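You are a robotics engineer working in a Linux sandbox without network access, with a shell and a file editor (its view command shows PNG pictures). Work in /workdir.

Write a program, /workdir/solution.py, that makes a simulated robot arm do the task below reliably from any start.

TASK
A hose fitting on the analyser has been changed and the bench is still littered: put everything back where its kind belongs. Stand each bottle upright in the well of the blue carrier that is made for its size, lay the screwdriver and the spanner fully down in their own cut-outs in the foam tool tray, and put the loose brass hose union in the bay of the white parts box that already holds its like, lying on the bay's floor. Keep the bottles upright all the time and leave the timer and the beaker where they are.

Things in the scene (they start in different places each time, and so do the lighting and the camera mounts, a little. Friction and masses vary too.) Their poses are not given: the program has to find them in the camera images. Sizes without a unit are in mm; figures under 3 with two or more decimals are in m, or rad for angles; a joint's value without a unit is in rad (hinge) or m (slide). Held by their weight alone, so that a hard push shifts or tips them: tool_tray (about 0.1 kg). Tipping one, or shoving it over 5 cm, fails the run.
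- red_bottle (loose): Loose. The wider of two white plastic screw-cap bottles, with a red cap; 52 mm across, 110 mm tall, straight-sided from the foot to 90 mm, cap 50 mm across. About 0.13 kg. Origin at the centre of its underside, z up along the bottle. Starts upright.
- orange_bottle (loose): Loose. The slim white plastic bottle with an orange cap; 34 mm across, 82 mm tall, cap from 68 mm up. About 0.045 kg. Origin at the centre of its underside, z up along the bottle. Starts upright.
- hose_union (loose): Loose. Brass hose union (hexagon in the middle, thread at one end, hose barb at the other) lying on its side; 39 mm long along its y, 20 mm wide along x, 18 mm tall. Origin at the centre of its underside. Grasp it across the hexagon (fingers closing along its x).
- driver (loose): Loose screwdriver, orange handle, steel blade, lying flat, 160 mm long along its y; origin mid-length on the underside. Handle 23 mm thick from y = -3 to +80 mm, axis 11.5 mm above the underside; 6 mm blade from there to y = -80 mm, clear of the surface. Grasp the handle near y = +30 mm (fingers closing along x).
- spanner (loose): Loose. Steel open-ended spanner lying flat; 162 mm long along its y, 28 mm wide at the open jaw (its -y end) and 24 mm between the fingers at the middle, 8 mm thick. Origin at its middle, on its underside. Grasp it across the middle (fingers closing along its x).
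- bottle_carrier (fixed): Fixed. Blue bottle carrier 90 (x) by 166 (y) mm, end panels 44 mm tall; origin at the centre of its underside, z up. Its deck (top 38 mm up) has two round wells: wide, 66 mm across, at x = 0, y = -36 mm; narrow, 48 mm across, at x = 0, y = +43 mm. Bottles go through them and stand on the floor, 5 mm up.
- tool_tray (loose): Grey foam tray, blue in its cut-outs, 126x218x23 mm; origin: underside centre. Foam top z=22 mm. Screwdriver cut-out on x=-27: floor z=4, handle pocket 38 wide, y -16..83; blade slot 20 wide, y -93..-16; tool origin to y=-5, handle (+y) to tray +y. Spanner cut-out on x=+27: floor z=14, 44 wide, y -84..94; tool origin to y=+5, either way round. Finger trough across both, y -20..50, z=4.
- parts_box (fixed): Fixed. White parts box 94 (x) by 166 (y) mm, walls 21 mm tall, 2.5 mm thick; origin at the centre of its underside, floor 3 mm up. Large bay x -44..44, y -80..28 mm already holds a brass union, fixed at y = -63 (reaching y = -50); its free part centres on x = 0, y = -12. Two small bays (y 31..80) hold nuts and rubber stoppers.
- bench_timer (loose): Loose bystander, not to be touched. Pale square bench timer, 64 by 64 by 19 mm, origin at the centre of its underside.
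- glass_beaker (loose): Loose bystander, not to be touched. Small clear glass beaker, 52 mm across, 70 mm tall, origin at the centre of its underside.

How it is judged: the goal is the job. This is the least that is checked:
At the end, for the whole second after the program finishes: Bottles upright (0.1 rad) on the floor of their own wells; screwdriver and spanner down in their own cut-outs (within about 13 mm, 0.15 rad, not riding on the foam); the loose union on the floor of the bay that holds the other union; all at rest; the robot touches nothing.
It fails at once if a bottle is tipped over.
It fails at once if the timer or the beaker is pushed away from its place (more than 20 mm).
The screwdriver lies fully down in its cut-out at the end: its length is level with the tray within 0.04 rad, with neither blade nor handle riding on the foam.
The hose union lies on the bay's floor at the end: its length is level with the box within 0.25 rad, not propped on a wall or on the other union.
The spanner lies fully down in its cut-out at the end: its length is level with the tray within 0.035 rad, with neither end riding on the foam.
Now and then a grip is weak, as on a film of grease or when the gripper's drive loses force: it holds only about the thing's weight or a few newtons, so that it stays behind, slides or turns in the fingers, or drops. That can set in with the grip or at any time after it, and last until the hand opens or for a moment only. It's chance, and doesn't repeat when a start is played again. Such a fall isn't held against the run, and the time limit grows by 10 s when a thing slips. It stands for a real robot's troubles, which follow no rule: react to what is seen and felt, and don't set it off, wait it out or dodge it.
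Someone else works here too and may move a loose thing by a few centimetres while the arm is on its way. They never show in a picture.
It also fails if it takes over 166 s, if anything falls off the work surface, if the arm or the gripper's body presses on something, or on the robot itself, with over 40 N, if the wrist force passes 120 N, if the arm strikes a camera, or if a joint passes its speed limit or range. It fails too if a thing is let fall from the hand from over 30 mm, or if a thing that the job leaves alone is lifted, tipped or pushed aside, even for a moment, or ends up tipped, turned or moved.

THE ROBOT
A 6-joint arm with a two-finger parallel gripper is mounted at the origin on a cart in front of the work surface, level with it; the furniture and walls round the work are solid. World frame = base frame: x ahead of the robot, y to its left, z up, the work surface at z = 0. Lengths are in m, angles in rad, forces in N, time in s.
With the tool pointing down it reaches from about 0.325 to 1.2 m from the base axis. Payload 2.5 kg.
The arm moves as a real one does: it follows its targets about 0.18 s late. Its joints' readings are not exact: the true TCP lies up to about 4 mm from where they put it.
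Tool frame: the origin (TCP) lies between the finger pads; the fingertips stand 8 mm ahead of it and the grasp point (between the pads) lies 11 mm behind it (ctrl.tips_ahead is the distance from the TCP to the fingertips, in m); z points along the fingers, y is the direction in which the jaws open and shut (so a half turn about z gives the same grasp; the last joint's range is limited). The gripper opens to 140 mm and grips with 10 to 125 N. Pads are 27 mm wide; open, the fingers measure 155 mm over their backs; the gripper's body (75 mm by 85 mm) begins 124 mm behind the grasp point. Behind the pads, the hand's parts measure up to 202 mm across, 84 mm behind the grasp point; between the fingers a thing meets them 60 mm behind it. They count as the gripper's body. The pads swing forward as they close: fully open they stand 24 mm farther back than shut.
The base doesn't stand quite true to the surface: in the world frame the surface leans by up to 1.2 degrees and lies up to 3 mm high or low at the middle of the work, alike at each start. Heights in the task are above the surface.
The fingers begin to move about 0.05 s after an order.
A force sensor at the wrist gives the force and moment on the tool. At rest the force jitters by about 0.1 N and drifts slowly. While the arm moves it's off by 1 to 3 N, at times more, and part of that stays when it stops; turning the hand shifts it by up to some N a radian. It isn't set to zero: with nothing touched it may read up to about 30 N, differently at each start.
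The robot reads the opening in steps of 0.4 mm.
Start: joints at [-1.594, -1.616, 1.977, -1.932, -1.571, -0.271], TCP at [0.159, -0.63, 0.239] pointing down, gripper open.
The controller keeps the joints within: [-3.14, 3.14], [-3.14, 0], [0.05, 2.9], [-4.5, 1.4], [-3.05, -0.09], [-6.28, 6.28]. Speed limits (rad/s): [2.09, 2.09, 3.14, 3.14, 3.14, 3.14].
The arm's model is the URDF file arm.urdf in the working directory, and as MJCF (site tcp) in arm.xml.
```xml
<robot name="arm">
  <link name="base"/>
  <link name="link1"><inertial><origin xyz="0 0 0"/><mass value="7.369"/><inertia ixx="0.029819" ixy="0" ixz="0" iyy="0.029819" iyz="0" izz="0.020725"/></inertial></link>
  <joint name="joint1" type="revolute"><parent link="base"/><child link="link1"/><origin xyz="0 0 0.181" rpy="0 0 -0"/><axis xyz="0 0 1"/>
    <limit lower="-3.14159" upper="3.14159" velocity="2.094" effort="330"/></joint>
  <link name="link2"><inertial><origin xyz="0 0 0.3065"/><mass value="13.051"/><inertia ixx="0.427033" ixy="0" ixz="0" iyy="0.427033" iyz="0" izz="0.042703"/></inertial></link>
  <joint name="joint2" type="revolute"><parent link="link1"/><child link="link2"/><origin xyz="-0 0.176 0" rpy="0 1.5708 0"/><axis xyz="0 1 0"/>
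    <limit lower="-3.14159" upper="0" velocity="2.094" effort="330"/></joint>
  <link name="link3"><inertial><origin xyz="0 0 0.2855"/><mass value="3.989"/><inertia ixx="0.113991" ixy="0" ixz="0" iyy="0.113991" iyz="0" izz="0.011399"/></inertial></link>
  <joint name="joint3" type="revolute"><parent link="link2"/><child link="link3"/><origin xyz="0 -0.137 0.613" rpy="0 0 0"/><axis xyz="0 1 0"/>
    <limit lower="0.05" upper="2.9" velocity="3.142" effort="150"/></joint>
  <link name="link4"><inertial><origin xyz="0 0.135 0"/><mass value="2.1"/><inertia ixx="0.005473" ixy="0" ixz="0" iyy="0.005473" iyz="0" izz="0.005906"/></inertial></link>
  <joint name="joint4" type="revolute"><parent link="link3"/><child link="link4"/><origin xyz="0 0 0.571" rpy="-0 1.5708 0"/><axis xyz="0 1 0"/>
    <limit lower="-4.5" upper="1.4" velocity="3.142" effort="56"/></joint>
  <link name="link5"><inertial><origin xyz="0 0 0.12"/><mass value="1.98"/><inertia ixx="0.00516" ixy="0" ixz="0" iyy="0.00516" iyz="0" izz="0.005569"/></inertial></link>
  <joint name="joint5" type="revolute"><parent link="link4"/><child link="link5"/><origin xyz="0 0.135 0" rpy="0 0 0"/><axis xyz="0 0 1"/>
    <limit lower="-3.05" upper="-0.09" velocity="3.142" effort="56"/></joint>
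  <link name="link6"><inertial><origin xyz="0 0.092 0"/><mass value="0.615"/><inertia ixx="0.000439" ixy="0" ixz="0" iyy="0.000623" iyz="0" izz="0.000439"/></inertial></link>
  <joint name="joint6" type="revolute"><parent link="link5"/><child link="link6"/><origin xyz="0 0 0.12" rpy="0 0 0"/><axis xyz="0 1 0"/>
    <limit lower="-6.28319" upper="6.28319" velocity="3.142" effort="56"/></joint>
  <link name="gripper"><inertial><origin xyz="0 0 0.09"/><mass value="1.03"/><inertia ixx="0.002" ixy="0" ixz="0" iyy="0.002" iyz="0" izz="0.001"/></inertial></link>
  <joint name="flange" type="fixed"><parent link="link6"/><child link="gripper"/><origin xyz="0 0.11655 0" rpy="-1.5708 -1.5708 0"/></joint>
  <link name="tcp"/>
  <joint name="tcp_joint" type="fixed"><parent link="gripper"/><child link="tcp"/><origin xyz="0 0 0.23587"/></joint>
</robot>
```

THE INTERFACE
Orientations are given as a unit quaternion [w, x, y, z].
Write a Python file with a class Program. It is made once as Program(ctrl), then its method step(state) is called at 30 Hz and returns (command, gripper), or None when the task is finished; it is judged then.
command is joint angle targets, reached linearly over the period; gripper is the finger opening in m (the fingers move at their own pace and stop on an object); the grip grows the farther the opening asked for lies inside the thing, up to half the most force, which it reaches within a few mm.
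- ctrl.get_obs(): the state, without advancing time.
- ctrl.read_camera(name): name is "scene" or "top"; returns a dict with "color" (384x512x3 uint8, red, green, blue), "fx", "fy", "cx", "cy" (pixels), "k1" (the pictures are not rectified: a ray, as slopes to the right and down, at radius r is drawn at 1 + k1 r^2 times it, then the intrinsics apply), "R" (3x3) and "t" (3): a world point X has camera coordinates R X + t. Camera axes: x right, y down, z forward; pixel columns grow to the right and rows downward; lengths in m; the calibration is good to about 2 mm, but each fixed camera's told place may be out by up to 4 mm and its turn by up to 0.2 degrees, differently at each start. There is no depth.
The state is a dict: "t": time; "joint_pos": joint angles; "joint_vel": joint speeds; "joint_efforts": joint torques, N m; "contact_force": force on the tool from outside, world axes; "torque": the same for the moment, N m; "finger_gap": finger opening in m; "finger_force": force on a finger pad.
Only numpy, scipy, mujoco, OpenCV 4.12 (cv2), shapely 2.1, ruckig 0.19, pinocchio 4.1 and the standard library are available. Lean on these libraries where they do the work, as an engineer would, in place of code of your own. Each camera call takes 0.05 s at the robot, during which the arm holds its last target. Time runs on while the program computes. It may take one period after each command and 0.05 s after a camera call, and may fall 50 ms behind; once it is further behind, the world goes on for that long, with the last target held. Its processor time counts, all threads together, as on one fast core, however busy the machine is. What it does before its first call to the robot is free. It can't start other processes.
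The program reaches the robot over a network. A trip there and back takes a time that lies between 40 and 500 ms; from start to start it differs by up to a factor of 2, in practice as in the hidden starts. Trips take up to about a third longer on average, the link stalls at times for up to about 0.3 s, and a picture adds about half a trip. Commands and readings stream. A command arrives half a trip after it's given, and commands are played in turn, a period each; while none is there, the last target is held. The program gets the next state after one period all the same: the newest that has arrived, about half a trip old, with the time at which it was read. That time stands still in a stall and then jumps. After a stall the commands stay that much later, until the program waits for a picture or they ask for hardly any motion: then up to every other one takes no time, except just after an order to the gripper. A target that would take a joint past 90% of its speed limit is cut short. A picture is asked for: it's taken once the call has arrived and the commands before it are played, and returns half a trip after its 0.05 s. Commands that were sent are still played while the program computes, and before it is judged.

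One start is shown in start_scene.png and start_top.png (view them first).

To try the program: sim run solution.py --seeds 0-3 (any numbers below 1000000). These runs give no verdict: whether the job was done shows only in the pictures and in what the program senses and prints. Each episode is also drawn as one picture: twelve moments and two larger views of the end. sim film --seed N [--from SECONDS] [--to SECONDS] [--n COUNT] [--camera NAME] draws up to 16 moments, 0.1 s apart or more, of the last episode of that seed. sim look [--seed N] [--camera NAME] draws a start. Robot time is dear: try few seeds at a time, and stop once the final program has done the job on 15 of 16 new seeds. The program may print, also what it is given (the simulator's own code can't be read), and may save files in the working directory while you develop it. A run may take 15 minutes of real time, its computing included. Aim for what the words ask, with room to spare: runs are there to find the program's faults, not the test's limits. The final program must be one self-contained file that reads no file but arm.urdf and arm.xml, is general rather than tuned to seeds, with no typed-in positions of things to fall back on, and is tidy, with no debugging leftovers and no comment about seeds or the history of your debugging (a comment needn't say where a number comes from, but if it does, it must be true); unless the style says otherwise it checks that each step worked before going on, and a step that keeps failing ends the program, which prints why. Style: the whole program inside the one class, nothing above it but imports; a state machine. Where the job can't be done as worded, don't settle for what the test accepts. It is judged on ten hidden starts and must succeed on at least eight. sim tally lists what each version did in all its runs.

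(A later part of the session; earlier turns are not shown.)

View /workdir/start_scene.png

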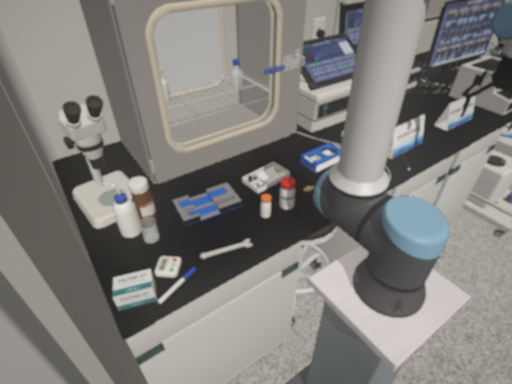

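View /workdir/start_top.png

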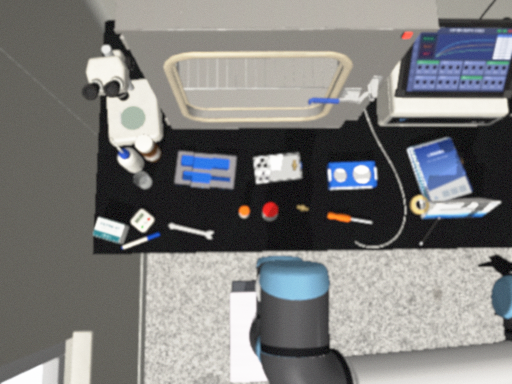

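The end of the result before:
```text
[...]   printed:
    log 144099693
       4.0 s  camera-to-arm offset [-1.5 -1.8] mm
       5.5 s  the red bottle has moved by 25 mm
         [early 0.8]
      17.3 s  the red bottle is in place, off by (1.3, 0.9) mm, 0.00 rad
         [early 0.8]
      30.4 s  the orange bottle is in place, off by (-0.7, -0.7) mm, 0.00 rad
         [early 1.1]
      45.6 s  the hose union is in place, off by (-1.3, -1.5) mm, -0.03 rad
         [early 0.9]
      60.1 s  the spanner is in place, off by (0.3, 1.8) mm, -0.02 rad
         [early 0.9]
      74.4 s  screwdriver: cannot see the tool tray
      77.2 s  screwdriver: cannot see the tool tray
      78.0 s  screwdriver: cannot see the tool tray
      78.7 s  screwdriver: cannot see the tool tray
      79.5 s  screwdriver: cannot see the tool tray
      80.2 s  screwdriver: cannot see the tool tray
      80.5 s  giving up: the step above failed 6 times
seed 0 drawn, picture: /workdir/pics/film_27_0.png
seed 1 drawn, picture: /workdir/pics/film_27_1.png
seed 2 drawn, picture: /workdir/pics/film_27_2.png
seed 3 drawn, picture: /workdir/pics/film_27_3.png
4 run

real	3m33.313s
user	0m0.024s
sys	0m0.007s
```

```bash
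cd /workdir; python3 an.py 148737036 | grep -E "^(5|6|7|8)[0-9]\.[0-9] [a-z]"; cp a.png b.png;  python3 an.py 144099693 | tail -12|cut -c1-250; cp a.png c.png;  python3 an.py 145578884 | tail -12| cut -c1-700; python3 an.py 145578884 52.3 53 | cut -c1-130;python3 an.py 145578884 58.4 59 | cut -c1-130
```

View /workdir/b.png

View /workdir/pics/film_27_2.png

```text
54.9 verify tool tray [0.6065 0.0201 0.0683] [0.89 0.96 1.  ]; spanner [ 0.3942 -0.2836  0.1237] [0.97 1.01 0.91]; spanner [ 0.3957 -0.2871  0.1237] [0.97 1.01 0.93]
55.5 approach spanner [ 0.3942 -0.2834  0.1264] [0.97 1.01 0.97]; spanner [ 0.3958 -0.2871  0.1261] [0.97 1.02 0.97]
61.7 carry tool tray [0.6068 0.0184 0.0716] [0.92 0.97 0.68]
67.7 verify tool tray [ 0.6065  0.0174 -3.058 ] [0.72 0.89 0.56]; spanner [0.6329 0.0242 0.083 ] [0.96 1.03 0.89]; spanner [0.6308 0.0245 0.083 ] [0.96 1.02 0.88]
68.6 approach spanner [0.6329 0.0247 0.0844] [0.96 1.03 0.89]; spanner [0.6307 0.0248 0.0844] [0.96 1.02 0.86]
76.7 carry tool tray [0.6067 0.0184 0.0709] [0.93 0.98 0.67]
82.8 verify tool tray [ 0.6064  0.0174 -3.0574] [0.72 0.89 0.56]; spanner [0.6329 0.0244 0.0733] [0.96 1.02 0.89]; spanner [0.6307 0.0248 0.0734] [0.96 1.02 0.88]
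83.7 approach spanner [0.6329 0.0249 0.0732] [0.96 1.02 0.89]; spanner [0.6307 0.025  0.0733] [0.96 1.02 0.86]
45.6 verify hose union [ 0.5601  0.2333 -0.0137] [0.64 0.66 0.94]
47.0 approach spanner [0.3819 0.2964 0.2578] [0.96 1.06 0.91]; spanner [0.3832 0.2985 0.2578] [0.95 1.07 0.91]
54.6 carry tool tray [ 0.5826 -0.2878 -0.0908] [0.67 0.83 0.74]
60.1 verify tool tray [ 0.5827 -0.2881 -0.0858] [0.66 0.81 0.6 ]; spanner [ 0.6105 -0.2837 -0.101 ] [0.93 1.05 0.92]
61.8 approach screwdriver [ 0.38   -0.3038  0.1273] [0.75 0.76 1.  ]; screwdriver [ 0.3804 -0.3047  0.1275] [0.75 0.76 0.99]
67.6 carry tool tray [ 0.5826 -0.2877 -0.0892] [0.63 0.79 0.6 ]
74.4 verify tool tray None None
77.2 inspect tool tray None None
78.0 inspect tool tray None None
78.7 inspect tool tray None None
79.5 inspect tool tray None None
80.2 inspect tool tray None None
0.0 survey bottle carrier [ 0.5712  0.2555 -0.1232] [0.94 0.99 1.  ]; parts box [ 0.5711 -0.256  -0.0961] [0.88 0.96 1.  ]; tool tray [ 0.6012  0.0119 -0.1336] [0.87 0.95 1.  ]; red bottle [ 0.4431 -0.0022 -0.2007] [0.95 1.04 1.  ]; orange bottle [ 0.4329 -0.1086 -0.692 ] [0.98 1.03 1.  ]; hose union [0.4391 0.1237 0.0566] [0.95 0.92 1.  ]; spanner [ 0.3765 -0.2598  0.2074] [0.97 0.99 1.  ]; screwdriver [ 0.388   0.3028 -0.2377] [0.92 0.95 1.  ]
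4.0 calibrate wrist cap [ 0.4789  0.0114 -0.0394] [0.96 1.01 1.  ]
5.4 approach red bottle [ 0.4591 -0.0109 -0.1584] [0.94 1.05 1.  ]; red bottle [ 0.4599 -0.0112 -0.6468] [0.93 1.06 1.  ]
6.1 approach red bottle [ 0.4591 -0.0109 -0.1221] [0.93 1.06 1.  ]; red bottle [ 0.46   -0.0112 -0.544 ] [0.92 1.06 1.  ]
17.1 verify red bottle [ 0.5666  0.2193 -0.1656] [0.92 1.05 1.  ]
19.0 approach orange bottle [ 0.4316 -0.1074  0.2391] [0.97 1.05 1.  ]; orange bottle [ 0.4323 -0.1081  0.9452] [0.96 1.05 1.  ]
31.9 verify orange bottle [ 0.5762  0.296  -0.7392] [0.96 1.04 0.97]
33.8 approach hose union [0.4386 0.1235 0.0653] [0.95 0.93 1.  ]; hose union [0.439  0.1236 0.065 ] [0.96 0.93 1.  ]
46.4 verify hose union [ 0.5705 -0.2681 -0.1227] [0.89 0.91 1.  ]
47.8 approach spanner [ 0.3751 -0.2567  0.2062] [0.97 1.   0.96]; spanner [ 0.3765 -0.2598  0.2059] [0.97 1.01 0.97]
55.5 inspect tool tray [ 0.6016  0.0122 -0.1332] [0.85 0.95 1.  ]; red bottle [0.5667 0.2194 0.1061] [0.95 1.04 1.  ]; orange bottle [0.5759 0.2965 0.9271] [0.97 1.03 1.  ]; hose union [ 0.5706 -0.268  -0.1334] [0.9  0.91 1.  ]; spanner [ 0.5136 -0.161  -0.0533] [0.96 0.99 1.  ]; spanner [ 0.5163 -0.1634 -0.0537] [0.96 1.   1.  ]; screwdriver [ 0.3875  0.3023 -0.2378] [0.92 0.96 1.  ]; screwdriver [ 0.388   0.3028 -0.2377] [0.92 0.96 1.  ]
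57.6 approach spanner [ 0.5136 -0.1609 -0.0517] [0.97 1.   0.92]; spanner [ 0.5164 -0.163  -0.0518] [0.96 1.01 0.93]
52.30 carry    [ 378.5 -258.7   63.7  203.3    2.9] cz 76.6 op 12.0 gap 19.7 ff 61.0 [-1.8 -2.3 -6.9] [-0.04  0.03  0.03]
52.33 carry    [ 379.9 -257.2   67.2  200.9    5.9] cz 76.6 op 12.0 gap 19.7 ff 61.0 [-1.6 -3.2 -8.1] [-0.08  0.05  0.03]
52.37 carry    [ 382.2 -255.    69.9  197.3   10.5] cz 76.6 op 12.0 gap 19.7 ff 61.0 [-1.3 -2.3 -7.8] [-0.09  0.08  0.03]
52.40 carry    [ 385.2 -251.9   71.9  192.3   17. ] cz 76.6 op 12.0 gap 19.7 ff 61.0 [-2.9 -2.6 -7.6] [-0.11  0.1   0.05]
52.43 carry    [ 389.2 -247.9   73.3  185.9   25.6] cz 76.6 op 12.0 gap 19.7 ff 61.0 [-2.  -3.5 -9.2] [-0.14  0.13  0.04]
52.47 carry    [ 394.2 -243.    74.3  178.    36.1] cz 76.6 op 12.0 gap 19.7 ff 61.0 [-3.2 -3.2 -7.9] [-0.17  0.14  0.04]
52.50 carry    [ 400.2 -237.1   75.   168.5   48.8] cz 76.6 op 12.0 gap 19.7 ff 61.0 [-2.2 -2.6 -7.5] [-0.22  0.14  0.04]
52.53 carry    [ 407.3 -230.3   75.4  157.4   63.6] cz 76.6 op 12.0 gap 19.7 ff 61.0 [-1.8 -4.  -8.4] [-0.35  0.14  0.01]
52.57 carry    [ 415.4 -222.4   75.8  144.8   80.4] cz 76.6 op 12.0 gap 19.7 ff 60.8 [-2.6 -2.8 -6. ] [-0.27  0.11  0.05]
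52.60 carry    [ 424.3 -213.8   76.   130.9   99.1] cz 76.6 op 12.0 gap 20.8 ff 49.5 [-3.  -3.1 -6.2] [-0.28  0.07  0.03]
52.63 put_back [ 434.1 -204.4   76.2  115.8  119.3] cz 76.7 op 12.0 gap 22.6 ff 21.7 [-2.5 -3.2 -7.3] [-0.33  0.04  0.05]
52.67 put_back [ 444.4 -194.4   76.3   99.8  140.7] cz 77.0 op 12.0 gap 22.6 ff 17.1 [-2.2 -3.  -8.3] [-0.33 -0.    0.05]
52.70 put_back [ 455.1 -184.    76.4   83.1  163. ] cz 77.9 op 12.0 gap 22.6 ff 13.3 [-3.3 -3.3 -7.3] [-0.31 -0.04  0.06]
52.73 put_back [ 466.  -173.4   76.5   66.2  185.6] cz 79.8 op 12.0 gap 17.8 ff 0.0 [-1.  -2.  -7.4] [-0.26 -0.27  0.01]
52.77 recover  [ 475.6 -163.9   76.6   51.1  205.7] cz 79.8 op 12.0 gap 12.6 ff 0.0 [ 0.2 -1.1 -8.2] [-0.21 -0.55 -0.06]
52.80 recover  [ 483.2 -156.2   76.7   39.1  221.7] cz 79.8 op 12.0 gap 11.9 ff 0.0 [ 0.5 -1.2 -6.4] [-0.25 -0.54 -0.06]
52.83 recover  [ 488.8 -150.3   76.8   30.1  233.8] cz 79.8 op 12.0 gap 11.9 ff 0.0 [ 0.8 -3.1 -7.8] [-0.3  -0.48 -0.05]
52.87 recover  [ 492.8 -145.8   77.2   23.4  242.7] cz 79.8 op 12.0 gap 11.9 ff 0.0 [ 0.8 -1.6 -8. ] [-0.35 -0.35 -0.02]
52.90 recover  [ 495.6 -142.7   77.7   18.5  249. ] cz 79.8 op 12.0 gap 11.9 ff 0.0 [ 0.9 -1.4 -7.7] [-0.41 -0.31 -0.01]
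52.93 recover  [ 497.6 -140.4   78.3   15.   253.3] cz 79.8 op 12.0 gap 11.9 ff 0.0 [ 0.8 -2.5 -7.3] [-0.45 -0.24  0.  ]
52.97 recover  [ 499.  -138.9   78.7   12.4  256.5] cz 79.8 op 12.0 gap 11.9 ff 0.0 [ 1.  -1.9 -7.6] [-0.49 -0.2   0.02]
53.00 recover  [ 500.  -137.8   79.    10.6  258.6] cz 79.8 op 12.0 gap 11.9 ff 0.0 [ 1.2 -2.  -7. ] [-0.52 -0.19  0.02]
58.42 grasp    [ 516.5 -199.4   38.5  -24.9  171.4] cz 38.9 op 60.0 gap 60.1 ff 0.0 [ 0.2 -3.1 -5.4] [-0.36 -0.13  0.04]
58.46 grasp    [ 516.5 -194.4   38.5  -28.3  148.5] cz 38.3 op 60.0 gap 60.1 ff 0.0 [ 0.4 -2.9 -6.3] [-0.24 -0.13  0.05]
58.49 grasp    [ 516.4 -189.6   38.4  -31.5  126.3] cz 37.0 op 60.0 gap 60.1 ff 0.0 [-0.6 -2.8 -7. ] [-0.14 -0.12  0.04]
58.52 grasp    [ 516.4 -185.    38.4  -34.6  105.3] cz 34.7 op 60.0 gap 60.1 ff 0.0 [-0.4 -1.  -6.2] [-0.06 -0.12  0.03]
58.56 grasp    [ 516.4 -180.9   38.4  -37.5   85.9] cz 31.3 op 60.0 gap 60.1 ff 0.0 [-0.2 -1.  -6.8] [ 0.01 -0.12  0.03]
58.59 grasp    [ 516.4 -177.1   38.3  -40.2   68.4] cz 27.2 op 60.0 gap 60.1 ff 0.0 [ 1.1  0.1 -7.2] [ 0.07 -0.13  0.02]
58.62 grasp    [ 516.4 -173.8   38.1  -42.5   53.1] cz 22.5 op 60.0 gap 60.1 ff 0.0 [-0.1 -0.6 -6.2] [ 0.13 -0.12  0.04]
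58.66 grasp    [ 516.4 -171.1   37.5  -44.5   40.2] cz 17.6 op 60.0 gap 60.1 ff 0.0 [-0.3  0.5 -6.4] [ 0.16 -0.11  0.03]
58.69 grasp    [ 516.5 -168.9   36.4  -46.2   29.6] cz 12.8 op 60.0 gap 60.1 ff 0.0 [-0.5 -0.5 -5.9] [ 0.19 -0.12  0.04]
58.73 grasp    [ 516.5 -167.2   34.7  -47.5   21.3] cz 8.4 op 60.0 gap 60.1 ff 0.0 [-1.1 -1.  -5.9] [ 0.17 -0.12  0.03]
58.76 grasp    [ 516.6 -166.    32.4  -48.5   15.1] cz 4.6 op 60.0 gap 60.1 ff 0.0 [-1.4 -0.4 -5.9] [ 0.15 -0.12  0.03]
58.79 grasp    [ 516.6 -165.1   29.3  -49.3   10.6] cz 1.8 op 60.0 gap 60.1 ff 0.0 [-1.8  0.1 -5.5] [ 0.13 -0.12  0.05]
58.83 grasp    [ 516.6 -164.5   25.8  -49.9    7.3] cz 0.1 op 60.0 gap 60.1 ff 0.0 [-0.5 -0.7 -7. ] [ 0.09 -0.12  0.03]
58.86 grasp    [ 516.6 -164.    21.9  -50.4    5. ] cz -0.7 op 60.0 gap 60.1 ff 0.0 [-0.5 -0.3 -7.3] [ 0.07 -0.12  0.03]
58.89 grasp    [ 516.6 -163.7   17.9  -50.8    3.5] cz -1.0 op 60.0 gap 60.1 ff 0.0 [-1.1 -1.5 -7.2] [ 0.07 -0.13  0.04]
58.92 recover  [ 517.5 -164.1   14.9  -51.     1.3] cz 16.9 op 60.0 gap 60.1 ff 44.0 [-19.6  15.2  80.2] [5.19 3.61 0.42]
```

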